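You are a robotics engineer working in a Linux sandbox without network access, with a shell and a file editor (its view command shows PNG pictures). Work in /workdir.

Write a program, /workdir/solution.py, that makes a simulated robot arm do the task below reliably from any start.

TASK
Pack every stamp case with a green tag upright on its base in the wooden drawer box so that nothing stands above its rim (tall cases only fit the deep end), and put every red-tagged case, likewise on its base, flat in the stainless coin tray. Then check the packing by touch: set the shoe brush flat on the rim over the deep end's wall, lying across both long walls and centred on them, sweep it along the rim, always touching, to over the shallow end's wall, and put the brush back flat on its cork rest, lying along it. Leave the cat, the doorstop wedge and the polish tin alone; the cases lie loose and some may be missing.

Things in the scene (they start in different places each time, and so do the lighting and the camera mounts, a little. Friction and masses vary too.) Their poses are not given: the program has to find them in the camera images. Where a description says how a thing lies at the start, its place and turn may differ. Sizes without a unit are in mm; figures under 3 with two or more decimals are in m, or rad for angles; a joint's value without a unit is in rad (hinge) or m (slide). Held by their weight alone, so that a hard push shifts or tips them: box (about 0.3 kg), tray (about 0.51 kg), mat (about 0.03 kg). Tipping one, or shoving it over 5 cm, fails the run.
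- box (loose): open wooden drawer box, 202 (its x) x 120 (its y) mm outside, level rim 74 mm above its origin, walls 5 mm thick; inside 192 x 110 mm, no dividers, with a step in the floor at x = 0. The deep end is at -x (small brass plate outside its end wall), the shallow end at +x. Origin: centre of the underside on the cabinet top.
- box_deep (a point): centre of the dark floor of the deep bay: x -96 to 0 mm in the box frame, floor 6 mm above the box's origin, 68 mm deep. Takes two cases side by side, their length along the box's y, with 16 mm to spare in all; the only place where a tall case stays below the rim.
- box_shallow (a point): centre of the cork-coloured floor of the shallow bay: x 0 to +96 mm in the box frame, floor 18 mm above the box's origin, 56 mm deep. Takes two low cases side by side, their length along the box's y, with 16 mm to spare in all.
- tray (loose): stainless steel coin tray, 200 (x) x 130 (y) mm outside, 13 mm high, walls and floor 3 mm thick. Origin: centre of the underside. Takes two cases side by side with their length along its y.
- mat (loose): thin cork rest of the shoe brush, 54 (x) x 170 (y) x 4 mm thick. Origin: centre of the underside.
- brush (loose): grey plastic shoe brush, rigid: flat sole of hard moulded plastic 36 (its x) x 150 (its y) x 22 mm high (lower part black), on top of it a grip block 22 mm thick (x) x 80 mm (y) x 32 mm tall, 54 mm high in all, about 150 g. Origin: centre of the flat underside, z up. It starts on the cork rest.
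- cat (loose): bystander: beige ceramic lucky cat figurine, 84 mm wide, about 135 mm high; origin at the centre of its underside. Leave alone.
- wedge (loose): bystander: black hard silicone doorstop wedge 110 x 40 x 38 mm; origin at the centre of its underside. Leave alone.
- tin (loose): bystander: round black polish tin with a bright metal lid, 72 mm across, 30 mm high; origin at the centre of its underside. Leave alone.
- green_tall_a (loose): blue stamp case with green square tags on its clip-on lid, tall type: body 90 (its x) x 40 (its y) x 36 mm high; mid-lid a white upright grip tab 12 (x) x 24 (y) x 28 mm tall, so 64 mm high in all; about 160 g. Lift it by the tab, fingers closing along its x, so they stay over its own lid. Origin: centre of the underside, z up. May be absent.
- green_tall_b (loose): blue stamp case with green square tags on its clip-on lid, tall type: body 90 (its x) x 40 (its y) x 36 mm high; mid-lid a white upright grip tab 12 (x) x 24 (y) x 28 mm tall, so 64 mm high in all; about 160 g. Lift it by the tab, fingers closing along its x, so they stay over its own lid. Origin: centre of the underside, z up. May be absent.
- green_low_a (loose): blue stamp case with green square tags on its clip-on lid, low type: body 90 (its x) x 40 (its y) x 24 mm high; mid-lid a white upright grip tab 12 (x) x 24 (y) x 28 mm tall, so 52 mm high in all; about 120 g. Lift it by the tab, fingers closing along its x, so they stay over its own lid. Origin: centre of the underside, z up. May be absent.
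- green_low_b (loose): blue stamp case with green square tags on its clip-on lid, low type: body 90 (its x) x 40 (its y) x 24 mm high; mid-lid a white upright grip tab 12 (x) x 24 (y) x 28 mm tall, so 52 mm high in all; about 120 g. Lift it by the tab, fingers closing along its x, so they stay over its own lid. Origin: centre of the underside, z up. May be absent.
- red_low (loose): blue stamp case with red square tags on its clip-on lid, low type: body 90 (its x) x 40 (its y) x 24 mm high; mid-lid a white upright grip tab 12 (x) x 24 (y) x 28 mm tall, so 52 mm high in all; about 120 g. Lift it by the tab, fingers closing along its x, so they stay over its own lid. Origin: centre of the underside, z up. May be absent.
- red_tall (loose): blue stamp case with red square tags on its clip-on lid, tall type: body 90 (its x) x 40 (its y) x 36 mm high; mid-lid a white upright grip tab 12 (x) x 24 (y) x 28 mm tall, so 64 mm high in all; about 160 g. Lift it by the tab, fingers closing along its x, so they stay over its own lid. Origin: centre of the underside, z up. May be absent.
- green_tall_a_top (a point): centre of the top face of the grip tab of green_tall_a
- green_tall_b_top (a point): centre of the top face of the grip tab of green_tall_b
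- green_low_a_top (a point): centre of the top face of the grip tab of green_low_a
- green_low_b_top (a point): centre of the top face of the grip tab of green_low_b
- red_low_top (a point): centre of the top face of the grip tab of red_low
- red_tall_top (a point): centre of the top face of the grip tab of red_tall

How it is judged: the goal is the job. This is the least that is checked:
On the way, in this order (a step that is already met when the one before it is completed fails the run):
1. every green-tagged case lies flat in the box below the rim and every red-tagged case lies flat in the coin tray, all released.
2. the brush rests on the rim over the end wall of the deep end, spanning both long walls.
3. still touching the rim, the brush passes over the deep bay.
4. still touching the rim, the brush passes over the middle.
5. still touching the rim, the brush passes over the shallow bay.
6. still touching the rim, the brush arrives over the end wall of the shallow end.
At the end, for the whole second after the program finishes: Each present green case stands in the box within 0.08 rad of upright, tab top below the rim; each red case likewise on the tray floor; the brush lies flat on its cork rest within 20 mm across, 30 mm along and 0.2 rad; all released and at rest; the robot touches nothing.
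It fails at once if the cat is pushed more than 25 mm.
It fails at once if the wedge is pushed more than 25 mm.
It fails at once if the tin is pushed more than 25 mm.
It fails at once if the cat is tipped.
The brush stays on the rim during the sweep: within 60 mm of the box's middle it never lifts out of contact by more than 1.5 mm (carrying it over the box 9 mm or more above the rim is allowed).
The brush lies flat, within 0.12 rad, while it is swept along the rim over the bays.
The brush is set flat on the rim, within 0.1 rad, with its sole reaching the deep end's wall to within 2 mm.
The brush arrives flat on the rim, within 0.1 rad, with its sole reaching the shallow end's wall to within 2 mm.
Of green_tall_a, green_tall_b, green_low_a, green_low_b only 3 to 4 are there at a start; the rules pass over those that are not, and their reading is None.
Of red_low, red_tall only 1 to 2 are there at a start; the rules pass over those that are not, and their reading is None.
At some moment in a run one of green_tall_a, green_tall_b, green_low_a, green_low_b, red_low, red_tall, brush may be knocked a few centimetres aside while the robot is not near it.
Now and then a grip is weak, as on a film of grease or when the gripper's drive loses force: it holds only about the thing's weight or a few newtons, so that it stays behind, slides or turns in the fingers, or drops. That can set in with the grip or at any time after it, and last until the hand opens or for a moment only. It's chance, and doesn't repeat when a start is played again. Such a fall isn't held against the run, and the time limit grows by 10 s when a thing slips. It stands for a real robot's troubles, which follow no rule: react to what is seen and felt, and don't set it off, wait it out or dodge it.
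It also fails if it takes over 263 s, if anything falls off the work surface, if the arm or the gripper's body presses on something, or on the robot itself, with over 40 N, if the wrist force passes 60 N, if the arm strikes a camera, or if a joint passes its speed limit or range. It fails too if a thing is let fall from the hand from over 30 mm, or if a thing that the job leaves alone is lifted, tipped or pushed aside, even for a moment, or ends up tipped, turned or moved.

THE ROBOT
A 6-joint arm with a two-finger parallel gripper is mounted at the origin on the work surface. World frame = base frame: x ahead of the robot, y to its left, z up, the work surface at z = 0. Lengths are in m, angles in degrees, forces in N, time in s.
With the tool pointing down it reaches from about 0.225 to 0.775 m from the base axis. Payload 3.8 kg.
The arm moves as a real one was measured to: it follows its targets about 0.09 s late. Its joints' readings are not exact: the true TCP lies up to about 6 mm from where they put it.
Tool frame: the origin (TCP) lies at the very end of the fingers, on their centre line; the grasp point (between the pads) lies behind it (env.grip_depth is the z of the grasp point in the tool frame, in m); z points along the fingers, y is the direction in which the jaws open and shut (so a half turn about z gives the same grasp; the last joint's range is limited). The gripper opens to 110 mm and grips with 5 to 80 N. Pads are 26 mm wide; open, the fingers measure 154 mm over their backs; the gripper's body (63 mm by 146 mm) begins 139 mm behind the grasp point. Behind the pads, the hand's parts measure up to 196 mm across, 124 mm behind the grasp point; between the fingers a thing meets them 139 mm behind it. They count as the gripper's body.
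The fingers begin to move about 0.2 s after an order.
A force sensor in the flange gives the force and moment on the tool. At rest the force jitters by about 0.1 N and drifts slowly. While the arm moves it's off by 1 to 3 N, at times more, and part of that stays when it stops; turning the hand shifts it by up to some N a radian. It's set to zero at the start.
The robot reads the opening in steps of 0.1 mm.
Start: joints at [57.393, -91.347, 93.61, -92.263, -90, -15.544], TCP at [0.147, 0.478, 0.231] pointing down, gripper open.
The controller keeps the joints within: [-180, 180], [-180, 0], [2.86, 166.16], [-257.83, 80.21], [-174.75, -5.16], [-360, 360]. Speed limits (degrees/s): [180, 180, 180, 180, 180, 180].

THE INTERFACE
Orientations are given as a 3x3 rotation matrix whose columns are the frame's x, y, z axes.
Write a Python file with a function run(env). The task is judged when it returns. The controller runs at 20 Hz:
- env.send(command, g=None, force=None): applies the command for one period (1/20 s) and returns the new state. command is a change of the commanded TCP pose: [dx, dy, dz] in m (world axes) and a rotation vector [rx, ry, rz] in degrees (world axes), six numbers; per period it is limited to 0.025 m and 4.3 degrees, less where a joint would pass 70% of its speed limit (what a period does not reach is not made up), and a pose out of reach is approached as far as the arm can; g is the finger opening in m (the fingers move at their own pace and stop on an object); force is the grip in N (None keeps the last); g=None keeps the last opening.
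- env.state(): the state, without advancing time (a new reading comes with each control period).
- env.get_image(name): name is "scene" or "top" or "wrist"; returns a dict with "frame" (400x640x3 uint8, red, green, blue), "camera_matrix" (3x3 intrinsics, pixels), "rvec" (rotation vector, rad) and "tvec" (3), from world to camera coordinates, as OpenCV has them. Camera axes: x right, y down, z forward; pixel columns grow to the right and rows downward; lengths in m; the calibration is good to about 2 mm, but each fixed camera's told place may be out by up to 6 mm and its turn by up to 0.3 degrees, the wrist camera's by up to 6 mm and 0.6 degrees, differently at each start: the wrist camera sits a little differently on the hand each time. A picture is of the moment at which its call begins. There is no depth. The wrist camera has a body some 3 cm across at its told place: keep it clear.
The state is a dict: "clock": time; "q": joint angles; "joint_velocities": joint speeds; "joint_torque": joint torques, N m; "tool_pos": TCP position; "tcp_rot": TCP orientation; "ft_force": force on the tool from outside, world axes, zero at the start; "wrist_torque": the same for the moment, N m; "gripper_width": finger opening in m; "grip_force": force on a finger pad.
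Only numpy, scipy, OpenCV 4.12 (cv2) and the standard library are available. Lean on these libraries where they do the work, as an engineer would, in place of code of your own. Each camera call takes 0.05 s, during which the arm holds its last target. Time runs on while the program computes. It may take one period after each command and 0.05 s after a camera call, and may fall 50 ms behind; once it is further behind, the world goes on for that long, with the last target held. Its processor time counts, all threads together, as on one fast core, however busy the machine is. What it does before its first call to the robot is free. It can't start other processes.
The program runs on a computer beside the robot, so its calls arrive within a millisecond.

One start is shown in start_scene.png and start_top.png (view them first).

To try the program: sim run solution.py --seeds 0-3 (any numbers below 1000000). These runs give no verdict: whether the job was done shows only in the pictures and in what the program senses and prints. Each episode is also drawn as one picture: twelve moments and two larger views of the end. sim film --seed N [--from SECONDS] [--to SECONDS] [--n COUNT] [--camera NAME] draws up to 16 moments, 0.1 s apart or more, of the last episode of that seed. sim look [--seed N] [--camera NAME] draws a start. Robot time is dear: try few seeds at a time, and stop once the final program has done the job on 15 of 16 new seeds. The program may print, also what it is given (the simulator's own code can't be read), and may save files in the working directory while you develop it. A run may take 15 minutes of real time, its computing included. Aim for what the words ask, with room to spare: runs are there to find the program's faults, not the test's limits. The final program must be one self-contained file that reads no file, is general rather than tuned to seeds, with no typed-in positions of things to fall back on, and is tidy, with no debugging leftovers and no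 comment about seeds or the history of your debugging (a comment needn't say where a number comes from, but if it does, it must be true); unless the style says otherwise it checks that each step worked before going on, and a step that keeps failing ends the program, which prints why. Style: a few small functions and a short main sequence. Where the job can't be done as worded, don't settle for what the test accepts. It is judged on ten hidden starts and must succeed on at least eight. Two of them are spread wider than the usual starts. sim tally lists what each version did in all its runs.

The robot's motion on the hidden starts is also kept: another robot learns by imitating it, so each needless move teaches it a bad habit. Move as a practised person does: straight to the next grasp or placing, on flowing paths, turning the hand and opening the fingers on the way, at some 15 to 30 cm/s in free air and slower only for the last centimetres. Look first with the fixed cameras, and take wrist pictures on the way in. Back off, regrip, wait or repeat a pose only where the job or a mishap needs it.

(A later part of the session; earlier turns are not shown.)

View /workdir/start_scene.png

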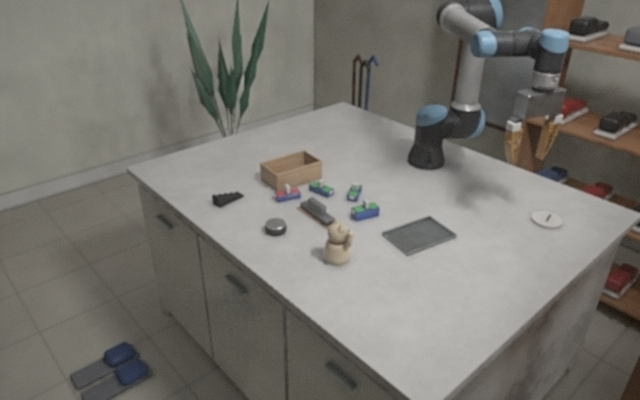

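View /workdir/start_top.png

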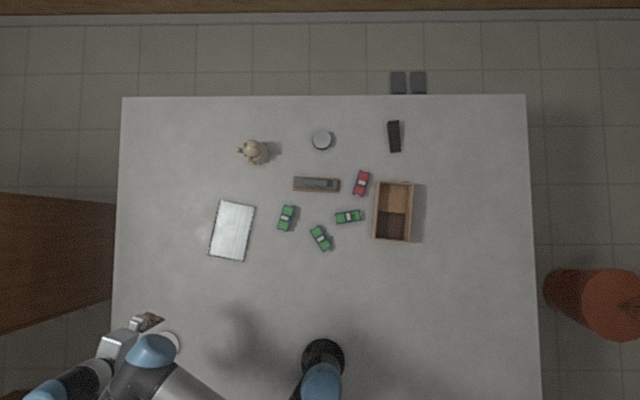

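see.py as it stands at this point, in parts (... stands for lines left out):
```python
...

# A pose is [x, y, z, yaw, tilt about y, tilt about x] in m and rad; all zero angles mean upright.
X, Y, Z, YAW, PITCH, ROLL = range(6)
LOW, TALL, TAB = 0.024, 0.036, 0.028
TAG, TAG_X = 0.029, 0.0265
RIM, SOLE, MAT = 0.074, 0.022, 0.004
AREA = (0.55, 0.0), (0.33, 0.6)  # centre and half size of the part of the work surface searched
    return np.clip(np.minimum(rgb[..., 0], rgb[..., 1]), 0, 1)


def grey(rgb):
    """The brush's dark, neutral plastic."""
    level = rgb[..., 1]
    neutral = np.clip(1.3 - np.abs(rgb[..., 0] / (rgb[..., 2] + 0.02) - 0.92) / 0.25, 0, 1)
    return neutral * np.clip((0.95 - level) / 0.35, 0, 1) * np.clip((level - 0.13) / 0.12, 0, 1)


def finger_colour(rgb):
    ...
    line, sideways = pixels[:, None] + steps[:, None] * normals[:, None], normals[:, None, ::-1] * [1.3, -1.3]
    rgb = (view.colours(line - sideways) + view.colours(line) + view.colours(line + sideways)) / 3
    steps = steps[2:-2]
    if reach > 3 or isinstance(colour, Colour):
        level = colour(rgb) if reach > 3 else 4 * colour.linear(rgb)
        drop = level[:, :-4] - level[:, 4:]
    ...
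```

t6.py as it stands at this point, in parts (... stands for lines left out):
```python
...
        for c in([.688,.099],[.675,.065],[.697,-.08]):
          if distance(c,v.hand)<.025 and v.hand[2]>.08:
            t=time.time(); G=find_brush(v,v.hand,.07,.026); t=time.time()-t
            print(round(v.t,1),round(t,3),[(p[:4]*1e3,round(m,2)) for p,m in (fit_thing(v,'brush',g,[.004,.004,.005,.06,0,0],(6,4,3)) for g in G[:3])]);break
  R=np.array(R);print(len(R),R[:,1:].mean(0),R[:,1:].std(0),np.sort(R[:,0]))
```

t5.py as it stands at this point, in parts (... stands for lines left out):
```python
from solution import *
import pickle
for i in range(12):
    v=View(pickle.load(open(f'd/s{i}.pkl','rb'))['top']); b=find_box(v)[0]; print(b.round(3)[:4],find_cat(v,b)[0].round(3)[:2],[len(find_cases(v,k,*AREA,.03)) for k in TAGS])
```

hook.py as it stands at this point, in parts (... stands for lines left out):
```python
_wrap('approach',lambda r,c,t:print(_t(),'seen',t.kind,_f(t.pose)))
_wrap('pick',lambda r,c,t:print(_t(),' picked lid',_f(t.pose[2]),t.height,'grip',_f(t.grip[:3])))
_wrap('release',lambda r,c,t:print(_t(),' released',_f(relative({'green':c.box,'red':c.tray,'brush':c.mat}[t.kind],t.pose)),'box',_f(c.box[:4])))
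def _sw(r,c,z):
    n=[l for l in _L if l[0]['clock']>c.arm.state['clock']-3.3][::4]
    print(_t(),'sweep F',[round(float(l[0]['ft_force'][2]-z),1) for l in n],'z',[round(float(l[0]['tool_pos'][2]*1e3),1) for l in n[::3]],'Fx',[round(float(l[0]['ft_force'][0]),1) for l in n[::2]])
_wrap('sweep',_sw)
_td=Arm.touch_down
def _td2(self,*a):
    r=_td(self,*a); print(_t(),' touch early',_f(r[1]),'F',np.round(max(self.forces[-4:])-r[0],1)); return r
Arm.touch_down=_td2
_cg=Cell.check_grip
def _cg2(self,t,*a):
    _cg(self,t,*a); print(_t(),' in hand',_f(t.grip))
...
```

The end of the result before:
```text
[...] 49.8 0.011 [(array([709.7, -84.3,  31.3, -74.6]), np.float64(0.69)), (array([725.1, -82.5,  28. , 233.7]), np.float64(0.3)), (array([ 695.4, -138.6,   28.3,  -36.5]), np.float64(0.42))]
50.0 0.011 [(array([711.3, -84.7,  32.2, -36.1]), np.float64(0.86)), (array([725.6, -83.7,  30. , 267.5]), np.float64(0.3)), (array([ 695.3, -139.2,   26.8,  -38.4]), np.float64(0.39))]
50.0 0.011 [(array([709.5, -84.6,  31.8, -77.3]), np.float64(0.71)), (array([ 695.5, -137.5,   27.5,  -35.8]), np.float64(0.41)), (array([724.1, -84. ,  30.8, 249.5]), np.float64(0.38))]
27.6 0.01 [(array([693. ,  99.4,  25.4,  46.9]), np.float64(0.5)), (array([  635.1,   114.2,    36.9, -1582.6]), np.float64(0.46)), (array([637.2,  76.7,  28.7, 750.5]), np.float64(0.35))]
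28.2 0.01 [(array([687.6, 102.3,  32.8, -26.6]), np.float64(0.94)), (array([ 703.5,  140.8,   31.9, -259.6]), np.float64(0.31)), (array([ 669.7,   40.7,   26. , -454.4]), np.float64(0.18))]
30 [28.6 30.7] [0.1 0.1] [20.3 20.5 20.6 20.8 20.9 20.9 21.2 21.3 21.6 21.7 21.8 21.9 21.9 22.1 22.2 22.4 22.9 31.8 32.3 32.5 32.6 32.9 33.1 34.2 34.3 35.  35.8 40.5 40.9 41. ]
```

```bash
cd /workdir; python3 - <<'E'
from ed import *
sub('ANY = "any"  # an outline known only as a change of colour\n','')
sub("if isinstance(colour, Colour) or reach > 3 and colour is not ANY:","if reach > 3 or isinstance(colour, Colour):")
sub('(block(0.036, 0.15, 0, 0), ANY)','(block(0.036, 0.15, -SOLE, 0), grey)')
sub('def finger_colour','''def grey(rgb):
    """The brush's plastic: darker than the work surface, and not brown."""
    return (1 - BROWN(rgb)) * np.clip((1.2 - rgb[..., 1]) / 0.6, 0, 1)


def finger_colour''')
rep('def find_brush','def find_mat','''def find_brush(view, centre, half, z):
    """The likeliest poses of the brush: a grey bar with edges all round."""
    plan = Plan(view, centre, half, 0.085, 0.003)
    rgb = plan.rgb(z)
    dark = plan.blur(grey(rgb), 0.001)
    edge = np.clip(0.2 + cv2.morphologyEx(rgb, cv2.MORPH_GRADIENT, np.ones((3, 3))).sum(axis=2) / 0.3, 0, 1)
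    cues = [(dark, grid([-0.013, 0.013], ys)) for ys in ([-0.069, -0.04], [0.04, 0.069])]
    for x in (-1, 1):
        cues += [(edge, grid([0.018 * x], [-0.065, -0.03, 0, 0.03, 0.065])), (1 - 0.7 * dark, grid([0.023 * x], [-0.06, 0, 0.06]))]
    cues += [(edge, grid([-0.008, 0.008], [-0.075, 0.075])), (1 - 0.6 * dark, grid([0], [-0.08, 0.08]))]
    return [pose + upright(z=z) for _, pose in plan.search(cues, 5)[:3]]


''')
sub("(best > 0.02)","(best > 0.005)")
sub("LOW, TALL, TAB, TAG, TAG_X = 0.024, 0.036, 0.028, 0.029, 0.0265","LOW, TALL, TAB = 0.024, 0.036, 0.028\nTAG, TAG_X = (0.0284, 0.0305), 0.0263  # the tags' size and place on the lid, as measured in wrist pictures")
sub("block(TAG, TAG,","block(*TAG,")
save()
E
sed -i 's/(6,4,3)) for g/(10,6,4,3)) for g/; s/round(m,2)/float(round(m,2))/' t6.py; python3 t6.py
```

```text
46.8 0.013 [(array([705.6, -84.7,  22.8, -77.2]), 0.62), (array([  752.8,   -32.8,    27.2, -1155.5]), 0.5), (array([ 672.2,  -42.6,   26.4, 1153. ]), 0.17)]
47.2 0.02 [(array([705.7, -84.7,  22.7, -74.3]), 0.52), (array([  652. ,   -24.3,    27.2, -1653.1]), 0.26), (array([728.6, -82.2,  28. , 257.8]), 0.32)]
47.3 0.012 [(array([705.4, -84.5,  22.5, -75.7]), 0.49), (array([  752.7,   -48.6,    26.2, -1229.1]), 0.21), (array([704.8, -98.3,  26.9, -65.5]), 0.49)]
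47.4 0.013 [(array([705.7, -84.4,  22.9, -72.8]), 0.58), (array([704.6, -98.5,  22.8, -76.1]), 0.45), (array([ 703.1, -118.1,   25.5,  -71.7]), 0.31)]
47.5 0.012 [(array([705.4, -84.6,  22.6, -75.8]), 0.58), (array([ 670.6,  -29.4,   27. , 1503.3]), 0.16), (array([726.9, -83.9,  30. , 277.5]), 0.37)]
47.5 0.012 [(array([705.5, -84.6,  24.3, -74.9]), 0.6), (array([727.3, -82.7,  30.7, 280.3]), 0.31), (array([  653.1,   -23. ,    23.8, -1698. ]), 0.23)]
47.6 0.012 [(array([705.6, -84.8,  23.6, -74.5]), 0.57), (array([  653.4,   -22.1,    24.4, -1683.2]), 0.17), (array([727.7, -83.2,  28.4, 287.2]), 0.29)]
47.9 0.012 [(array([705.6, -84.7,  21.8, -76.2]), 0.6), (array([704.6, -98.4,  22.2, -77.4]), 0.55), (array([ 671.1,  -32.4,   25.2, 1379.8]), 0.23)]
48.3 0.012 [(array([705.7, -84.7,  23.2, -74.3]), 0.68), (array([  761.9,   -36. ,    27.9, -1257.7]), 0.38), (array([ 673.7,  -32.9,   27.8, 1292. ]), 0.14)]
48.8 0.012 [(array([706. , -84. ,  23.2, -74.9]), 0.59), (array([ 681.6,  -22.1,   26.2, 1129.7]), 0.29), (array([  767.5,   -28.7,    27.1, -1569.6]), 0.32)]
49.2 0.012 [(array([705.8, -84.9,  23.9, -69.8]), 0.55), (array([ 671. ,  -38.2,   23.1, 1489.5]), 0.31), (array([704.7, -97.4,  24. , -70.2]), 0.58)]
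49.2 0.012 [(array([705.5, -84.5,  23.7, -74.3]), 0.58), (array([ 670.5,  -39.6,   26.4, 1450.8]), 0.34), (array([704.3, -98.1,  22.7, -77.2]), 0.45)]
49.4 0.012 [(array([705.7, -84.6,  23. , -81.6]), 0.55), (array([ 657.1,  -21.8,   26. , 1472. ]), 0.14), (array([ 672.2,  -33.7,   26.8, 1443.6]), 0.33)]
49.5 0.012 [(array([705.5, -84.8,  22.3, -78.8]), 0.52), (array([ 657.2,  -20.8,   26.7, 1476. ]), 0.22), (array([ 672. ,  -36.3,   25.1, 1459.2]), 0.23)]
49.6 0.012 [(array([705.6, -84.4,  23.7, -71.4]), 0.62), (array([ 653.6,  -22.1,   21.5, 1471.3]), 0.13), (array([ 671.8,  -36.3,   25.5, 1448.7]), 0.24)]
49.6 0.012 [(array([705.7, -84.5,  22.9, -71.5]), 0.62), (array([ 671.3,  -36.6,   26. , 1455.5]), 0.22), (array([ 654. ,  -20.1,   22. , 1458.8]), 0.12)]
49.8 0.012 [(array([705.9, -84.6,  23.9, -76.4]), 0.66), (array([ 657.7,  -18.4,   25.7, 1437.8]), 0.29), (array([ 671.6,  -36.2,   25.3, 1448.4]), 0.22)]
49.8 0.012 [(array([705.6, -84.4,  24.5, -75.5]), 0.58), (array([ 654.3,  -20.5,   23.3, 1461.4]), 0.09), (array([726.8, -81.6,  27. , 266.7]), 0.39)]
50.0 0.012 [(array([705.7, -84.7,  23.2, -74.3]), 0.62), (array([ 657.1,  -19.9,   26.6, 1457.1]), 0.23), (array([ 671.3,  -36.7,   26.6, 1458.2]), 0.24)]
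50.0 0.012 [(array([705.6, -84.6,  23. , -76.2]), 0.62), (array([ 654.3,  -20. ,   22. , 1458.6]), 0.12), (array([ 671.4,  -36.1,   25.7, 1465.1]), 0.23)]
27.6 0.012 [(array([688.2,  99.4,  25.9, -28.1]), 0.94), (array([635.8,  76.2,  28.6, 898.9]), 0.29), (array([648.7,  91.7,  27. , 997.9]), 0.28)]
28.2 0.012 [(array([688. ,  99.4,  26.3, -28.6]), 0.84), (array([642.6,  83.5,  31.2, 856.3]), 0.3), (array([  648.2,   133.6,    27.2, -1499.2]), 0.21)]
30 [28.4 30.5] [0.1 0.1] [22.9 22.9 23.  23.2 23.3 23.4 23.5 23.6 24.  24.1 24.1 24.1 24.1 24.3 24.3 24.6 24.9 33.9 34.3 35.  35.  35.1 35.7 36.5 36.6 37.  37.4 42.3 42.6 42.7]
```

```bash
cd /workdir; python3 - <<'E'
from ed import *
rep("    if reach > 3 or isinstance(colour, Colour):","    peak =",'''    level = 4 * colour.linear(rgb) if reach <= 3 and isinstance(colour, Colour) else colour(rgb)
    drop = level[:, :-4] - level[:, 4:]
''')
sub("return np.maximum(BROWN(rgb), np.clip((0.8 - rgb[..., 1]) / 0.4, 0, 1))","return 1 - rgb[..., 2] + BROWN.linear(rgb)")
save()
E
python3 t6.py | cut -c1-130; cat > t7.py <<'E'
from t6 import *
for i in range(12):
    d=pickle.load(open(f'd/s{i}.pkl','rb')); m,q=align_camera(View(d['wrist']),hand(d['s']),d['s']['gripper_width']); print(m*1e3,round(q,2))
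E
python3 t7.py
```

```text
46.8 0.012 [(array([705.8, -86.2,  25.4, -68.9]), 1.0), (array([  752.5,   -33.4,    27.8, -1165.1]), 0.27), (array([ 675.5,  -30.
47.2 0.012 [(array([705.8, -86.2,  25.2, -68.2]), 1.0), (array([  653.3,   -24.8,    25.6, -1644.3]), 0.45), (array([727.8, -82.3,
47.3 0.012 [(array([705.7, -86.1,  25.2, -68. ]), 1.0), (array([  752.8,   -48.9,    26.2, -1209.8]), 0.03), (array([726.9, -82.1,
47.4 0.012 [(array([705.8, -86.1,  24.8, -67.8]), 1.0), (array([704.9, -97.9,  30.4, -69.3]), 0.77), (array([729.6, -83.5,  24.7, 
47.5 0.012 [(array([705.8, -86.1,  25.3, -69.3]), 1.0), (array([  670. ,   -29.9,    26.6, -1571.8]), 0.18), (array([  754.6,   -4
47.5 0.012 [(array([705.8, -86.1,  25.1, -68.7]), 1.0), (array([727.4, -81.9,  27. , 282.5]), 0.16), (array([  653.4,   -25.9,    
47.6 0.012 [(array([705.9, -86.1,  25.1, -68.3]), 1.0), (array([  653.4,   -25.9,    25.1, -1621.5]), 0.43), (array([728.4, -83. ,
47.9 0.012 [(array([705.7, -86.5,  25.6, -68.9]), 1.0), (array([704.9, -97.8,  30.7, -69.6]), 0.75), (array([  669.7,   -28.2,    
48.3 0.012 [(array([705.8, -86.3,  25.8, -66.8]), 1.0), (array([  763.2,   -36. ,    28.2, -1270.7]), 0.33), (array([ 676.2,  -29.
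48.8 0.012 [(array([706. , -86. ,  25.1, -69. ]), 1.0), (array([ 678.3,  -23.5,   24.8, 1155.9]), 0.24), (array([  765.9,   -28.4,
49.2 0.012 [(array([706. , -86.3,  25.7, -67.7]), 1.0), (array([ 671. ,  -38.2,   23.1, 1487.3]), 0.32), (array([ 662.1,  -51.9,  
49.2 0.012 [(array([705.9, -86.2,  25.4, -68.4]), 1.0), (array([ 672.6,  -33. ,   26.7, 1368.6]), 0.23), (array([705. , -97.6,  30
49.4 0.012 [(array([705.9, -86.2,  25.3, -67.9]), 1.0), (array([ 654.6,  -21.5,   25.1, 1448. ]), 0.4), (array([ 671.6,  -37. ,   
49.5 0.017 [(array([706. , -86.2,  25.4, -69.3]), 1.0), (array([ 654. ,  -23.8,   24.2, 1493. ]), 0.41), (array([704.9, -98.2,  29
49.6 0.012 [(array([705.9, -86.1,  25.3, -66.7]), 1.0), (array([ 654.4,  -21.1,   25.3, 1442.7]), 0.4), (array([ 671.5,  -36.2,   
49.6 0.011 [(array([705.9, -86.1,  25.2, -67.2]), 1.0), (array([ 654.3,  -21.9,   24.9, 1457.1]), 0.38), (array([ 671.3,  -37.7,  
49.8 0.012 [(array([705.9, -86.1,  24.8, -66. ]), 1.0), (array([ 654.5,  -21.6,   25.2, 1449.2]), 0.37), (array([ 671.5,  -36.4,  
49.8 0.012 [(array([705.9, -86.1,  25. , -65.8]), 1.0), (array([ 654.3,  -22. ,   24.8, 1458.3]), 0.38), (array([ 671.6,  -36. ,  
50.0 0.012 [(array([705.9, -86.1,  25.2, -67. ]), 1.0), (array([ 655. ,  -19.8,   25.3, 1419. ]), 0.38), (array([  760.3,   -57.7,
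50.0 0.012 [(array([705.9, -86.1,  25. , -67.2]), 1.0), (array([ 654.7,  -20.3,   25.8, 1424.1]), 0.41), (array([ 671.5,  -36.6,  
27.6 0.012 [(array([688. ,  99.4,  28. , -29. ]), 1.0), (array([642.2,  81.4,  27.4, 813.6]), 0.2), (array([636.5,  76.3,  29.5, 9
28.2 0.012 [(array([688. ,  99.4,  27.7, -28.4]), 1.0), (array([640.5,  80.3,  29.8, 770.8]), 0.23), (array([649.2,  91.5,  26. , 
30 [28.4 30.5] [0.1 0.1] [22.8 23.  23.  23.1 23.1 23.2 23.3 23.4 23.6 23.6 23.8 24.1 24.2 24.2 24.2 24.6 24.7 34.4 34.6 34.9 35. 
[ 2.5  2.  -2.4 -5.  -6.7 -7. ] 0.78
[ 0.5 -0.9 -3.9 -3.6 -3.4  1.1] 0.8
[-3.7  1.5 -2.1 -2.9 -3.  -4.8] 0.76
[ 0.1  3.2  0.1 -0.9  4.7  7.1] 0.74
[ 0.3 -3.   2.4 -0.7 -2.7 -7.8] 0.75
[ 1.9  0.5 -5.9 -1.9 -2.8 -6.9] 0.76
[ 2.  -4.9 -0.1  1.5 -2.1  5. ] 0.73
[-1.8 -0.7 -2.9 -4.8  0.8 -2.1] 0.79
[-2.4  1.4 -2.2  0.8  3.4 10.9] 0.79
[-3.2  1.7  1.9 -1.6 -4.9 -4.1] 0.79
[ 3.  -0.1 -3.6  0.8 -2.4 -0.9] 0.77
[ 0.3  3.1  1.1 -3.   8.3 -1.2] 0.73
```

```bash
cd /workdir; python3 - <<'E'
from ed import *
sub("0.10, 0.016  #","0.10, 0.010  #")
sub("GRIP, TOUCH, BUMP = 30.0, 3.5, 8.0  # N","GRIP, TOUCH, BUMP, SNAG = 30.0, 3.5, 8.0, 9.0  # N\nLOOK_OPENING, FINGER_ROOM = 0.078, 0.026  # to see a thing between the fingers; beside its grip")
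rep('# ---------------------------------------------------------------- the arm',None,'''# ---------------------------------------------------------------- the arm

class Arm:
    """Moves the hand by smooth strokes that may overlap, so that one move flows into the next."""
    FLIP = np.diag([1.0, -1.0, -1.0])  # between the tool frame and the hand frame

    def __init__(self, env):
        self.env, self.state = env, env.state()
        self.target, self.goal = self.pose(), self.pose()
        self.strokes = []  # (change of pose, periods done, periods in all)
        self.opening, self.held_width = self.width(), None
        self.forces, self.trail = [0.0], [self.pose()]

    def pose(self):
        return make_pose(self.state["tool_pos"], self.state["tcp_rot"] @ self.FLIP)

    def width(self):
        return self.state["gripper_width"]

    def zero(self):
        """The recent upward force on the hand, from which the next touch is measured."""
        return np.median(self.forces[-8:])

    def remaining(self):
        return sum((change * (1 + np.cos(np.pi * done / total)) / 2 for change, done, total in self.strokes), np.zeros(6))

    def step(self):
        self.strokes = [(change, done + 1, total) for change, done, total in self.strokes if done + 1 < total]
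        change = self.goal - self.remaining() - self.target
        target = self.target + change / max(1, np.linalg.norm(change[:3]) / 0.02, np.linalg.norm(change[3:]) / 0.07)
        turn = Rotation.from_matrix(axes(target) @ axes(self.target).T).as_rotvec(degrees=True)
        self.state = self.env.send([*(target - self.target)[:3], *turn], self.opening, GRIP)
        self.target = target
        self.forces.append(self.state["ft_force"][Z])
        self.trail.append(self.pose())
        if self.held_width and self.width() < self.held_width - 0.005:
            self.held_width = None
            raise Mishap("it slipped out of the fingers")

    def turn_to(self, goal):
        return (goal[YAW] - self.goal[YAW] + np.pi) % (2 * np.pi) - np.pi

    def holding(self, pose, grip):
        """The hand's pose that has a thing, so gripped, at a pose or half turned from it, whichever is nearer."""
        def effort(goal):
            last_joint = np.radians(self.state["q"][5]) - self.turn_to(goal)
            return abs(self.turn_to(goal)) + np.pi * (abs(last_joint) > np.radians(270) and abs(self.turn_to(goal)) > 0.5)

        hand = relative(grip, upright())
        return min((compose(compose(pose, upright(yaw=yaw)), hand) for yaw in (0, np.pi)), key=effort)

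    def aim(self, goal, speed=FAST, z=None):
        """Add a stroke that ends at the goal, or at height z over it."""
        change = goal - self.goal
        change[YAW] = self.turn_to(goal)
        if z is not None:
            change[Z] = z - self.goal[Z]
        length = np.linalg.norm(change[:3])
        seconds = max(np.pi / 2 * max(length / speed, np.linalg.norm(change[3:]) / TURN), 1.7 * length ** 0.5, 0.25)
        self.strokes.append((change, 0, np.ceil(seconds / PERIOD)))
        self.goal = self.goal + change

    def follow(self, within=0.0, stop_force=np.inf):
        """Go on until the goal is within the given distance; False if an upward force stops the hand first."""
        while np.linalg.norm(self.remaining() * [1, 1, 1, 0.1, 0.1, 0.1]) > within:
            self.step()
            if self.forces[-1] > stop_force:
                self.halt()
                return False
        return True

    def halt(self):
        """Stop, and take back what the target is ahead of the hand in height."""
        self.strokes, self.goal = [], self.target.copy()
        self.goal[Z] = max(self.target[Z], self.state["tool_pos"][Z])

    def touch_down(self, goal, speed):
        """Lower the hand until it feels contact, creeping from just over the goal; returns the zero of force."""
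        zero = self.zero()
        self.aim(goal, z=self.goal[Z])
        self.aim(goal + upright(z=0.0035), speed)
        if self.follow(0.001, zero + BUMP):
            while self.goal[Z] > goal[Z] - 0.015 and self.forces[-1] < zero + TOUCH:
                self.goal[Z] -= CREEP * PERIOD
                self.step()
            self.halt()
        return zero


# ---------------------------------------------------------------- what the robot knows

@dataclass(eq=False)
class Thing:
    """A case or the brush."""
    kind: str
    pose: np.ndarray
    height: float = 0.0  # of the foot of its grip over its underside; 0 until measured
    grip: np.ndarray = None  # its pose in the hand's frame, while held
    home: np.ndarray = None  # where it was first picked up
    packed: bool = False
    astray: bool = False  # it may lie at any height or tilt
    mishaps: int = 0

    @property
    def thickness(self):
        return 0.022 if self.kind == "brush" else 0.012

    def body(self, pose):
        length, width = (0.036, 0.15) if self.kind == "brush" else (0.094, 0.04)
        return to_world(pose, block(length, width, -(self.height or TALL), 0))


class Cell:
    """The arm, its cameras and the things as last seen."""

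    def __init__(self, env):
        self.env, self.arm = env, Arm(env)
        self.offsets = []  # a case's place for the wrist camera less its place for the top camera
        self.levels = [0.0]  # heights at which the work surface has appeared
        self.mount, match = align_camera(View(env.get_image("wrist")), self.arm.pose(), self.arm.width())
        if match < 0.4:
            raise Failure("the wrist camera does not show the fingers where they should be")
        view = self.top()
        self.box, self.box_measured = self.first(find_box(view), "box"), False
        self.tray = self.first(find_tray(view), "tray")
        self.mat = self.first(find_mat(view, *AREA), "cork rest")
        self.cat = self.first(find_cat(view, self.box), "cat")
        self.brush = Thing("brush", self.mat + upright(z=MAT + SOLE), SOLE)
        self.cases = [Thing(kind, pose) for kind in TAGS for pose in find_cases(view, kind, *AREA, LID)]
        kinds = [case.kind for case in self.cases]
        if kinds.count("green") not in (3, 4) or kinds.count("red") not in (1, 2):
            raise Failure(f"the cases found, {kinds}, cannot be right")

    @staticmethod
    def first(found, name):
        if not found:
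            raise Failure(f"the {name} was not found")
        return found[0]

    def offset(self):
        return np.median(self.offsets, axis=0) if self.offsets else upright()

    def standing(self, pose):
        """The same place and turn, upright on the work surface."""
        return upright(pose[X], pose[Y], np.median(self.levels), pose[YAW])

    def top(self):
        view = View(self.env.get_image("top"))
        view.shift -= view.rot @ self.offset()[:3]
        return view

    def wrist(self):
        """A corrected wrist view that knows the hand's pose at that moment."""
        self.arm.state = self.env.state()
        view, turn = View(self.env.get_image("wrist")), rotation(self.mount[3:])
        view.rot, view.shift, view.hand = turn @ view.rot, turn @ view.shift + self.mount[:3], self.arm.pose()
        view.blockers = [to_world(view.hand, finger) for finger in fingers(self.arm.width())]
        return view

    def register(self, case, seen):
        """Bring what only the top camera has seen in line with the wrist camera's sight of a case."""
        before, error = self.offset(), upright(*(seen - case.pose)[:2])
        if np.linalg.norm(error) < 0.022:
            self.offsets.append(before + error)
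            poses = [self.tray, self.mat, self.cat, self.brush.pose] + [c.pose for c in self.cases if not c.height]
            for pose in poses + ([] if self.box_measured else [self.box]):
                pose += self.offset() - before

    def survey(self):
        """Notice from above any case that has been moved, except among those packed right under the hand."""
        view = self.top()
        for kind in TAGS:
            known, seen = [case for case in self.cases if case.kind == kind], find_cases(view, kind, *AREA, LID)
            gaps = np.reshape([distance(case.pose, pose) for case in known for pose in seen], (len(known), len(seen)))
            for i, j in zip(*linear_sum_assignment(np.sqrt(gaps))):
                case = known[i]
                if gaps[i, j] > 0.02 and not (case.packed and distance(seen[j], self.arm.goal) < 0.17):
                    print(f"A {kind} case has moved by {gaps[i, j] * 1000:.0f} mm.")
                    case.pose, case.astray, case.packed = seen[j], case.height > 0, False

    def locate(self, thing, view):
        """The thing's pose in a wrist view, or None."""
        others = [case.pose for case in self.cases if case is not thing and case.kind == thing.kind]
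        spread = [0.005, 0.005, 0.02, 0.1, 0.15, 0.15] if thing.astray else [0.005, 0.005, 0.008, 0.1, 0, 0]
        half, best, best_match = 0.13 if thing.astray else 0.075, None, 0.65
        for z in (thing.pose[Z], 0.06, 0.095) if thing.astray else (thing.pose[Z],):
            if thing is self.brush:
                guesses = find_brush(view, thing.pose, half, z)
            else:
                guesses = sorted(find_cases(view, thing.kind, thing.pose, half, z), key=lambda p: distance(p, thing.pose))
            for guess in guesses:
                pose, match = fit_thing(view, thing.kind, guess, spread, (10, 6, 4, 3))
                if match > best_match and all(np.linalg.norm((pose - other)[:3]) > 0.025 for other in others):
                    best, best_match = pose, match
                if best_match > (0.85 if thing is self.brush else 0.65):
                    return best
        return best

    def check_grip(self, thing, view):
        """Measure how the thing sits in the fingers."""
        expected, sway = compose(view.hand, thing.grip), 0.05 if thing is self.brush else 0
        pose, match = fit_thing(view, thing.kind, expected, [0.003, 0.003, 0.008, 0.02, 0, sway], (12, 6, 4, 3))
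        if match < 0.5:
            raise Mishap("it does not sit in the fingers as it should")
        if tilt(relative(expected, pose)) < 0.06:
            pose[PITCH:] = expected[PITCH:]
        thing.grip = relative(view.hand, pose)
        view.blockers.append(thing.body(pose))

    def measure_box(self, view):
        """Fit the box anew; True if that worked."""
        close, wide = (0.002, (6, 4, 3)), (0.01, (24, 10, 4, 3))
        for spread, reaches in (close, wide) if self.box_measured else (wide,):
            pose, match = fit_thing(view, "box", self.box, [spread, spread, min(spread, 0.004), 8 * spread, 0, 0], reaches)
            if match > 0.7:
                self.box, self.box_measured = pose, True
                return True
        return False

    def measure_mat(self, view):
        view.blockers.append(self.brush.body(self.brush.pose))
        for guess in [self.mat] + find_mat(view, self.mat, 0.08):
            pose, match = fit_thing(view, "mat", guess, [0.006, 0.006, 0.002, 0.08, 0, 0])
            if match > 0.65:
                self.mat = pose
                return

    def container(self, thing):
        """The name of what the thing belongs in or on, and its slots that suit the thing, best first."""
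        if thing.kind == "green":
            return "box", DEEP if thing.height == TALL else SHALLOW + DEEP
        return ("tray", TRAY) if thing.kind == "red" else ("mat", ((0.0, MAT),))

    def frame(self, name):
        return self.standing(getattr(self, name))

    def free_slot(self, thing):
        """A container's name and the thing's pose in it."""
        name, slots = self.container(thing)
        others = [relative(self.frame(name), case.pose) for case in self.cases if case is not thing]
        for x, floor in slots:
            if not any(abs(other[X] - x) < 0.041 and abs(other[Y]) < 0.05 for other in others):
                return name, upright(x, 0, floor + thing.height, 0 if thing is self.brush else np.pi / 2)
        raise Mishap("there is no free place for it")

    def in_place(self, thing):
        """Whether the thing stands flat in a slot that suits it."""
        name, slots = self.container(thing)
        pose = relative(self.frame(name), thing.pose)
        across, along = {"box": (0.0045, 0.011), "tray": (0.02, 0.014), "mat": (0.009, 0.012)}[name]
        skew = abs(np.sin(pose[YAW]) if thing is self.brush else np.cos(pose[YAW]))
        return tilt(pose) < 0.15 and skew < 0.1 and abs(pose[Y]) < along and any(
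            abs(pose[X] - x) < across and abs(pose[Z] - floor - thing.height) < 0.006 for x, floor in slots)


# ---------------------------------------------------------------- steps

def travel(cell, goal, load=None, within=0.0, opening=None):
    """Rise and cross to over the goal, high enough to clear the box and, if it is on the way, the cat."""
    arm = cell.arm
    start, turn = arm.goal.copy(), arm.turn_to(goal)
    body = load.body(load.grip) if load else block(0.03, 0.14, 0, 0)
    below, size = -body[:, Z].min(), np.abs(body[:, :2]).max(axis=0)
    path = [upright(*(start + share * (goal - start))[:3], start[YAW] + share * turn) for share in np.linspace(0, 1, 15)]
    gaps = [np.linalg.norm(np.maximum(np.abs(relative(pose, cell.cat)[:2]) - size, 0)) for pose in path]
    past_cat = min(gaps) < min(0.075, gaps[0] - 0.003, gaps[-1] - 0.003)
    level = max(goal[Z], below + (CAT + 0.03 if past_cat else CARRY))
    if start[Z] < level - 0.005:
        arm.aim(start, z=level)
        arm.follow(0.028)
    arm.opening = opening or arm.opening
    arm.aim(goal, z=level)
    if past_cat:
        arm.follow(0.02)
        arm.aim(goal, z=max(goal[Z], below + CARRY))
    arm.follow(within)


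def approach(cell, thing):
    """Go over the thing and find it with the wrist camera on arriving; returns that view."""
    arm, high, misses = cell.arm, thing.astray, 0
    for _ in range(2 * TRIES):
        over = upright(*thing.pose[:3], thing.pose[YAW] + np.pi / 2 * (misses == 2))
        goal = arm.holding(over, upright(z=-HOVER * (1 + high), yaw=np.pi / 2))
        travel(cell, goal, within=0.005 if misses else 0.02, opening=0.11 if high else LOOK_OPENING)
        view = cell.wrist()
        pose = cell.locate(thing, view)
        if pose is None:
            thing.astray, high, misses = True, True, misses + 1
            if misses > 2:
                break
            continue
        if not thing.height and not thing.astray:
            cell.register(thing, pose)
        flat_on_table = abs(pose[Z] - cell.standing(pose)[Z] - (thing.height or pose[Z])) < 0.004
        thing.pose = upright(*pose[:4]) if flat_on_table or tilt(pose) < 0.12 else pose
        if not high and distance(pose, goal) < 0.025 or thing.height and thing.astray and cell.in_place(thing):
            return view
        high, misses = False, 0
    step_aside(cell)
    raise Mishap("the wrist camera does not find it")


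def step_aside(cell):
    """Clear the top camera's sight and look at the whole table."""
    goal = cell.arm.goal.copy()
    goal[:3] = *(0.27 * goal[:2] / np.hypot(*goal[:2])), 0.2
    travel(cell, goal)
    cell.survey()


def pick(cell, thing):
    """Grip the thing that the hand has just arrived over."""
    arm, zero = cell.arm, cell.arm.zero()
    grasp = arm.holding(thing.pose, upright(z=-TIP_GAP, yaw=np.pi / 2))
    arm.opening = thing.thickness + FINGER_ROOM
    arm.aim(compose(grasp, upright(z=(arm.goal[Z] - grasp[Z]) / np.cos(tilt(grasp)))))
    arm.aim(grasp, APPROACH)
    if not arm.follow(0.001, zero + BUMP) and arm.goal[Z] > grasp[Z] + 0.008:
        raise Mishap("the fingers met something on the way down")
    arm.opening = 0.0
    arm.step()
    arm.step()
    if not thing.height:
        measure_height(cell, thing)
    for _ in range(30):
        before = arm.width()
        arm.step()
        if arm.width() < thing.thickness + 0.004 and before - arm.width() < 0.0004:
            break
    if abs(arm.width() - thing.thickness) > 0.005:
        raise Mishap(f"the fingers closed to {arm.width() * 1000:.0f} mm")
    seen = relative(arm.pose(), thing.pose)
    thing.grip = upright(seen[X], 0, seen[Z], np.copysign(np.pi / 2, seen[YAW]))
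    thing.home = cell.standing(thing.pose) if thing.home is None else thing.home
    thing.astray, arm.held_width = False, arm.width()


def measure_height(cell, case):
    """Tell tall from low by the lid's height, seen once more from close up before the fingers move."""
    pose, match = fit_thing(cell.wrist(), case.kind, case.pose, [0.003, 0.003, 0.004, 0.03, 0, 0], (6, 4, 3))
    if match > 0.65:
        case.pose = (case.pose + pose) / 2
    case.height = TALL if case.pose[Z] - cell.standing(pose)[Z] > LID else LOW
    cell.levels.append(case.pose[Z] - case.height)


def set_down(cell, thing, name, spot):
    """Carry the thing to a spot on the box, tray or mat and lower it until it touches; returns the zero of force."""
    arm, box = cell.arm, name == "box"

    def goal():
        return arm.holding(compose(cell.frame(name), spot), thing.grip)

    travel(cell, goal(), thing, within=0.06)
    if box and not cell.box_measured:
        view = cell.wrist()
        view.blockers.append(thing.body(compose(view.hand, thing.grip)))
        cell.measure_box(view)
        arm.aim(goal(), z=arm.goal[Z])
    arm.follow(0.003 if box else 0.015)
    view = cell.wrist()
    cell.check_grip(thing, view)
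    if box and not cell.measure_box(view):
        raise Mishap("the wrist camera does not find the box")
    zero = arm.touch_down(goal(), ENTER if box else APPROACH)
    early = arm.goal[Z] - goal()[Z]
    if abs(early) > 0.0075:
        raise Mishap(f"it touched down {early * 1000:+.0f} mm from the expected height")
    return zero


def release(cell, thing):
    """Open the fingers, surveying the table meanwhile, and see how the thing stands."""
    arm = cell.arm
    thing.pose, thing.grip = compose(arm.pose(), thing.grip), None
    arm.held_width, arm.opening = None, thing.thickness + FINGER_ROOM
    arm.step()
    thing.packed = True
    cell.survey()
    thing.packed = False
    for _ in range(30):
        if arm.width() > arm.opening - 0.006:
            break
        arm.step()
    pose, match = fit_thing(cell.wrist(), thing.kind, thing.pose, [0.003, 0.003, 0.003, 0.04, 0.03, 0.05], (10, 6, 4, 3))
    if match < 0.5:
        raise Mishap("it moved on being let go")
    thing.pose = pose


def take(cell, thing, unless_in_place=False):
    """Have the thing in the hand; False if it turns out to lie where it belongs and may stay there."""
    if thing.grip is None:
        view = approach(cell, thing)
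        if unless_in_place and thing.height and cell.in_place(thing):
            return False
        pick(cell, thing)
        if thing is cell.brush and distance(thing.pose, cell.mat) < 0.1:
            cell.measure_mat(view)
    return True


def put_away(cell, thing):
    """Put a case in its slot, or the brush on its rest."""
    if take(cell, thing, unless_in_place=True):
        set_down(cell, thing, *cell.free_slot(thing))
        release(cell, thing)
    if not cell.in_place(thing):
        raise Mishap("it does not stand flat in its place")
    thing.packed, thing.astray = True, False


def sweep_rim(cell, brush):
    """Slide the brush from the deep end to the shallow end, pressing lightly and feeling for anything proud."""
    arm = cell.arm
    take(cell, brush)
    zero = set_down(cell, brush, "box", upright(-END_WALL, 0, RIM + SOLE))
    start, drag = arm.goal.copy(), arm.state["ft_force"][:2]
    arm.aim(arm.holding(compose(cell.box, upright(END_WALL)), brush.grip), SWEEP, z=start[Z])
    while arm.strokes:
        press = arm.forces[-1] - zero
        arm.goal[Z] += np.clip(2e-5 * (press - np.clip(press, 4.0, 6.5)), -0.0002, 0.0005)
        arm.step()
        if arm.goal[Z] > start[Z] + 0.005 or np.linalg.norm(arm.state["ft_force"][:2] - drag) > SNAG:
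            arm.halt()
            arm.aim(start, SWEEP)
            arm.follow()
            raise Mishap("it met something standing above the rim")


def park(cell, thing):
    """Put the thing back where it came from, to grip it afresh."""
    goal = cell.arm.holding(thing.home + upright(z=thing.height), thing.grip)
    travel(cell, goal, thing, within=0.005)
    cell.arm.touch_down(goal, ENTER)
    release(cell, thing)


def attempt(cell, step, thing):
    """Run a step on a thing; after a mishap, note where the thing may be and return False."""
    arm = cell.arm
    try:
        if thing.grip is not None and thing.mishaps > 1 and step is put_away and thing is not cell.brush:
            park(cell, thing)
        step(cell, thing)
        return True
    except Mishap as mishap:
        print(f"At {arm.state['clock']:.1f} s, {thing.kind} {'' if thing is cell.brush else 'case'}: {mishap}.")
        thing.mishaps += 1
        if thing.mishaps > TRIES:
            raise Failure(f"this went wrong {thing.mishaps} times") from mishap
        arm.halt()
        if not arm.held_width:
            if thing.grip is not None:
                thing.pose = cell.standing(compose(arm.trail[-6], thing.grip)) + upright(z=thing.height)
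            thing.grip, thing.astray, arm.opening = None, True, thing.thickness + FINGER_ROOM
            for _ in range(8):
                arm.step()
        return False


def pack(cell):
    """Pack the cases: first one in hand or gone astray, then the green ones and the red ones, nearest first."""
    while loose := [case for case in cell.cases if not case.packed]:
        attempt(cell, put_away, min(loose, key=lambda case: (
            case.grip is None, not case.astray, case.kind, distance(case.pose, cell.arm.goal))))


def run(env):
    try:
        cell = Cell(env)
        while not all(case.packed for case in cell.cases):
            pack(cell)
            for step in (sweep_rim, put_away):
                while not attempt(cell, step, cell.brush):
                    pass
        cell.arm.aim(cell.arm.goal + upright(z=0.07))
        cell.arm.follow()
        print(f"Done: {len(cell.cases)} cases packed, the rim swept and the brush put back.")
    except Failure as failure:
        print(f"Stopped: {failure}.")
''')
sub("LOW, TALL, TAB = 0.024, 0.036, 0.028","LOW, TALL, TAB = 0.024, 0.036, 0.028\nLID = (LOW + TALL) / 2")
sub("        self.blockers = []\n","        self.blockers, self.hand = [], None\n")
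save()
h=open('hook.py').read()
i=h.index('def _sw');j=h.index('_cg=')
h=h[:i]+'''def _sw(r,c,z):
    n=[l for l in _L if l[0]['clock']>c.arm.state['clock']-3.0]
    F=np.array([l[0]['ft_force'] for l in n]); print(_t(),'sweep F',np.round(F[::5,2]-_Z[-1]).tolist(),'z',[round(float(l[0]['tool_pos'][2]*1e3),1) for l in n[::14]],'Fh',np.hypot(*(F[:,:2]-F[0,:2]).T).max().round(1),'mat',_f(c.mat[:4]))
_wrap('sweep_rim',_sw)
_td=Arm.touch_down;_Z=[]
def _td2(self,*a):
    r=_td(self,*a); _Z.append(r); print(_t(),' touch early',_f(self.goal[2]-a[0][2]),'F',np.round(max(self.forces[-4:])-r,1)); return r
Arm.touch_down=_td2
'''+h[j:]
open('hook.py','w').write(h)
E
cat solution.py hook.py > dev.py && sim run dev.py --seeds 0-3
```

```text
seed 0: ran (45.31 s, 0.21 s of it while the program computed)
  peaks (forces smoothed over 0.04 s; joint_speed as a share of its limit): {'wrist_N': 8.79, 'joint_speed': 0.51}
  printed:
    2.1 seen green [429.6, 208.3, 35.6, -95.8, 0.0, 0.0]
    3.2  picked lid 36.0 0.036 grip [0.1, 0.0, -3.7]
    5.5  in hand [-0.0, 0.1, -2.8, 1566.8, -0.0, 0.0]
    7.6  touch early 1.3 F 4.5
    8.0  released [-70.5, -0.0, 39.8, 1573.0, -4.6, -4.7] box [492.6, 330.0, 3.0, 6095.2]
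    9.8 seen green [535.3, 21.6, 35.7, 61.9, 0.0, 0.0]
    10.9  picked lid 36.2 0.036 grip [0.0, 0.0, -3.6]
    13.0  in hand [-0.1, 0.0, -2.7, 1565.5, -0.0, 0.0]
    15.1  touch early 1.3 F 4.7
    15.5  released [-25.2, 0.0, 40.3, 1568.2, 6.1, -7.5] box [492.0, 329.9, 3.0, 6094.9]
    17.6 seen green [571.5, -77.9, 23.9, 1556.7, 0.0, 0.0]
    18.9  picked lid 24.3 0.024 grip [0.0, 0.0, -3.6]
    21.2  in hand [-0.1, 0.0, -2.9, 1568.0, -0.0, -0.0]
    23.0  touch early 1.3 F 6.1
    23.4  released [70.0, 0.0, 40.3, 1567.6, -0.4, -15.5] box [492.1, 329.6, 3.4, 6094.3]
    24.9 seen red [676.5, 211.4, 37.9, 278.3, 0.0, 0.0]
    26.0  picked lid 38.1 0.036 grip [0.1, 0.0, -3.8]
    29.2  in hand [-0.3, 0.2, -2.6, 1569.4, -0.0, -0.0]
    30.4  touch early 2.5 F 6.3
    30.8  released [-35.4, -0.2, 40.9, 1570.5, -0.4, -16.7] box [492.1, 329.6, 3.4, 6094.3]
    32.8 seen brush [674.7, 65.3, 27.6, 125.6, 0.0, 0.0]
    34.0  picked lid 27.6 0.022 grip [0.0, 0.0, -4.0]
    36.3  in hand [0.2, 0.3, -4.9, 1572.1, -0.0, -0.0]
    37.3  touch early -0.5 F 10.2
    40.3 sweep F [5.0, 3.0, 4.0, 4.0, 5.0, 5.0, 7.0, 6.0, 8.0, 8.0, 8.0, 7.0] z [100.6, 100.6, 100.8, 101.0, 101.4] Fh 2.6 mat [677.9, 62.0, 1.6, 91.5]
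    41.6  in hand [0.2, 0.1, -6.2, 1571.3, -0.0, -0.0]
    43.0  touch early -0.8 F 6.2
    43.4  released [-0.0, 0.3, 28.0, 1.2, -4.6, 25.8] box [490.9, 328.1, 2.7, 6099.6]
    Done: 4 cases packed, the rim swept and the brush put back.
    log 21884
seed 1: ran (58.95 s, 0.1 s of it while the program computed)
  peaks (forces smoothed over 0.04 s; joint_speed as a share of its limit): {'wrist_N': 9.4, 'joint_speed': 0.44}
  printed:
    3.0 seen green [479.8, -61.0, 35.1, -1253.4, 0.0, 0.0]
    4.2  picked lid 35.8 0.036 grip [0.1, 0.0, -3.3]
    6.3  in hand [0.1, -0.1, -2.8, 1566.8, 0.0, 0.0]
    8.6  touch early 0.5 F 10.4
    8.9  released [-70.8, -1.3, 40.4, -1569.0, 3.3, -11.5] box [427.8, -392.2, 2.2, 183.5]
    10.1 seen green [418.7, -213.1, 23.3, 1478.5, 0.0, 0.0]
    11.3  picked lid 23.6 0.024 grip [0.1, 0.0, -3.7]
    12.7  in hand [-0.0, -0.0, -3.1, -1574.0, -0.0, -0.0]
    14.5  touch early 1.3 F 5.7
    14.9  released [69.9, -0.2, 40.8, 1572.1, 5.3, -0.1] box [427.8, -391.9, 2.1, 181.7]
    16.0 seen green [595.5, -201.4, 36.2, 1094.3, 0.0, 0.0]
    17.1  picked lid 36.6 0.036 grip [0.1, 0.0, -3.6]
    18.9  in hand [-0.2, -0.0, -2.5, -1572.1, -0.0, -0.0]
    20.9  touch early 1.3 F 4.3
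    21.4  released [-25.5, -0.1, 40.8, 1571.8, 9.8, 9.1] box [428.0, -392.2, 2.2, 185.1]
    23.9 seen green [633.5, 53.8, 24.5, 650.8, 0.0, 0.0]
    25.1  picked lid 24.8 0.024 grip [0.0, 0.0, -3.7]
    27.8  in hand [0.0, -0.1, -3.3, -1573.1, -0.0, -0.0]
    29.7  touch early 0.9 F 4.8
    30.1  released [23.7, -0.2, 40.8, 1569.3, 1.1, 2.2] box [428.0, -392.1, 1.8, 184.4]
    32.8 seen red [536.9, 147.2, 25.4, 754.2, 0.0, 0.0]
    34.0  picked lid 25.1 0.024 grip [0.1, 0.0, -4.2]
    35.5  in hand [-0.3, 0.1, -3.3, -1572.2, -0.0, 0.0]
    36.6  touch early 2.5 F 7.8
    37.0  released [-36.3, 0.1, 29.1, 1571.5, -3.6, -0.6] box [428.0, -392.1, 1.8, 184.4]
    38.4 seen red [439.4, 183.8, 36.0, -855.5, 0.0, 0.0]
    39.5  picked lid 36.4 0.036 grip [-0.2, 0.0, -3.5]
    41.1  in hand [-0.6, 0.1, -2.6, 1569.3, 0.0, -0.0]
    42.4  touch early 2.5 F 7.7
    42.8  released [35.7, 0.2, 41.1, -1566.8, -5.5, 1.8] box [428.0, -392.1, 1.8, 184.4]
    45.6 seen brush [705.8, -86.2, 25.5, -67.4, 0.0, 0.0]
    46.8  picked lid 25.5 0.022 grip [0.1, 0.0, -4.5]
    49.6  in hand [0.1, -0.2, -2.1, -1574.0, -0.0, 0.0]
    50.5  touch early 0.3 F 6.3
    53.6 sweep F [5.0, 3.0, 3.0, 5.0, 4.0, 5.0, 5.0, 6.0, 7.0, 8.0, 8.0, 7.0] z [98.9, 98.9, 99.0, 99.2, 99.4] Fh 2.1 mat [704.6, -82.5, 1.2, -40.0]
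    55.2  in hand [0.1, 0.2, -5.5, -1573.9, -0.0, 0.0]
    56.8  touch early -1.8 F 5.4
    57.1  released [0.1, 0.0, 26.1, 0.1, -4.7, -15.8] box [428.3, -386.3, 0.5, 219.7]
    Done: 6 cases packed, the rim swept and the brush put back.
    log 56968
seed 2: ran (56.37 s, 0.17 s of it while the program computed)
  peaks (forces smoothed over 0.04 s; joint_speed as a share of its limit): {'wrist_N': 8.56, 'joint_speed': 0.56}
  printed:
    2.5 seen green [477.1, 117.5, 23.6, -1192.4, 0.0, 0.0]
    3.7  picked lid 23.8 0.024 grip [0.2, 0.0, -3.7]
    5.1  in hand [0.3, -0.0, -3.0, 1570.4, 0.0, 0.0]
    6.9  touch early 1.8 F 4.0
    7.3  released [69.8, -0.0, 39.9, -1566.3, -2.5, -24.0] box [536.5, 271.5, 3.4, 6125.9]
    9.0 seen green [586.7, 45.0, 36.1, 197.5, 0.0, 0.0]
    10.1  picked lid 36.1 0.036 grip [0.3, 0.0, -3.9]
    12.1  in hand [-0.0, -0.0, -2.4, -1566.7, 0.0, -0.0]
    14.2  touch early 1.3 F 5.3
    14.6  released [-70.9, 0.1, 39.8, 1572.7, 2.8, 13.0] box [536.8, 272.2, 3.2, 6130.4]
    16.4 seen green [536.6, -57.6, 23.9, 499.7, 0.0, 0.0]
    17.6  picked lid 24.3 0.024 grip [0.3, 0.0, -3.6]
    19.7  in hand [0.5, -0.1, -2.9, -1567.9, 0.0, 0.0]
    21.5  touch early 1.3 F 7.4
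    21.9  released [23.7, -0.0, 40.5, 1570.2, -4.5, 6.5] box [536.7, 271.5, 2.7, 6130.1]
    24.3 seen green [410.6, -175.9, 35.2, 22.2, 0.0, 0.0]
    25.4  picked lid 35.4 0.036 grip [0.4, 0.0, -3.8]
    28.0  in hand [0.3, 0.0, -2.5, -1566.5, 0.0, -0.0]
    30.1  touch early 1.4 F 7.3
    30.5  released [-25.3, 0.2, 40.6, 1574.1, 7.8, 8.8] box [536.8, 271.9, 2.5, 6129.7]
    32.0 seen red [427.2, 30.1, 37.2, -688.0, 0.0, 0.0]
    33.1  picked lid 36.6 0.036 grip [-0.1, 0.0, -4.6]
    35.2  in hand [-0.6, -0.0, -4.4, 1568.4, 0.0, 0.0]
    36.5  touch early 1.8 F 5.8
    36.9  released [-36.3, -0.1, 40.3, -1571.4, 8.6, -10.5] box [536.8, 271.9, 2.5, 6129.7]
    37.9 seen red [559.7, -177.0, 26.3, -1068.9, 0.0, 0.0]
    39.1  picked lid 26.0 0.024 grip [0.3, 0.0, -4.3]
    40.3  in hand [0.4, 0.0, -3.8, 1569.6, 0.0, 0.0]
    41.5  touch early 2.8 F 5.6
    41.9  released [35.4, -0.0, 29.0, -1568.0, 1.2, -17.2] box [536.8, 271.9, 2.5, 6129.7]
    44.2 seen brush [706.9, 88.6, 27.3, 34.8, 0.0, 0.0]
    45.4  picked lid 27.3 0.022 grip [-0.0, 0.0, -4.0]
    47.4  in hand [-1.7, -0.1, -3.4, -1569.0, -0.0, -0.0]
    48.3  touch early 0.4 F 9.3
    51.3 sweep F [5.0, 3.0, 4.0, 4.0, 4.0, 6.0, 7.0, 7.0, 8.0, 7.0, 8.0, 7.0] z [100.0, 100.1, 100.3, 100.6, 101.0] Fh 2.2 mat [706.3, 89.8, -0.5, -7.4]
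    52.8  in hand [-1.3, 0.0, -3.9, -1566.5, -0.0, -0.0]
    54.1  touch early 1.3 F 5.7
    54.5  released [0.1, -0.3, 29.5, 1.6, -5.9, -6.1] box [539.3, 274.1, 2.4, 6128.1]
    Done: 6 cases packed, the rim swept and the brush put back.
    log 35361
seed 3: ran (55.33 s, 0.23 s of it while the program computed)
  peaks (forces smoothed over 0.04 s; joint_speed as a share of its limit): {'wrist_N': 8.69, 'joint_speed': 0.5}
  printed:
    2.8 seen green [495.3, 59.2, 23.8, -586.4, 0.0, 0.0]
    4.0  picked lid 24.1 0.024 grip [0.1, 0.0, -3.7]
    6.5  in hand [0.2, -0.0, -3.2, 1570.4, 0.0, 0.0]
    8.4  touch early 1.4 F 7.4
    8.8  released [70.1, -0.2, 40.6, -1578.3, 9.8, -10.1] box [482.0, -361.2, 3.0, 6325.8]
    10.4 seen green [559.2, -33.4, 35.8, 1127.8, 0.0, 0.0]
    11.5  picked lid 36.4 0.036 grip [-0.2, 0.0, -3.4]
    13.7  in hand [-0.5, -0.0, -2.4, -1568.5, 0.0, 0.0]
    15.8  touch early 1.0 F 9.8
    16.2  released [-70.8, -0.3, 39.4, 1568.6, -3.4, 4.4] box [481.9, -360.6, 3.6, 6324.0]
    18.8 seen green [584.0, 135.6, 23.9, -924.1, 0.0, 0.0]
    20.1  picked lid 24.6 0.024 grip [0.0, 0.0, -3.4]
    22.9  in hand [0.0, 0.0, -2.4, 1571.4, -0.0, -0.0]
    24.8  touch early 1.3 F 6.1
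    25.2  released [23.7, -0.2, 40.2, -1572.9, 5.2, 2.1] box [482.0, -360.9, 3.0, 6323.9]
    27.0 seen red [613.6, -119.9, 26.0, 391.7, 0.0, 0.0]
    28.2  picked lid 26.0 0.024 grip [-0.1, 0.0, -4.0]
    30.7  in hand [-0.5, -0.1, -3.5, -1568.9, 0.0, -0.0]
    32.0  touch early 1.4 F 8.2
    32.4  released [-36.1, -0.0, 28.2, 1570.9, -5.7, 4.9] box [482.0, -360.9, 3.0, 6323.9]
    At 39.0 s, brush : the wrist camera does not find it.
    41.9 seen brush [657.8, 168.4, 41.1, -6.6, -137.4, -72.6]
    43.2  picked lid 41.1 0.022 grip [-0.0, 0.0, -4.0]
    46.4  in hand [-2.4, -0.4, -14.4, 1570.2, 0.0, -0.0]
    46.8  touch early 4.3 F 5.1
    49.9 sweep F [1.0, 1.0, 2.0, 3.0, 4.0, 4.0, 5.0, 5.0, 6.0, 6.0, 9.0, 7.0] z [114.6, 114.8, 114.8, 115.0, 115.3] Fh 3.2 mat [687.9, 95.0, -0.1, -7.0]
    52.0  in hand [-1.9, -0.0, -17.3, 1570.5, 0.0, -0.0]
    53.1  touch early 2.9 F 3.6
    53.5  released [0.2, -0.7, 30.7, 0.9, 5.7, 34.0] box [483.6, -362.6, 2.9, 6327.4]
    Done: 4 cases packed, the rim swept and the brush put back.
    log 51505
seed 0 drawn, picture: /workdir/pics/film_21_0.png
seed 1 drawn, picture: /workdir/pics/film_21_1.png
seed 2 drawn, picture: /workdir/pics/film_21_2.png
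seed 3 drawn, picture: /workdir/pics/film_21_3.png
4 run
```

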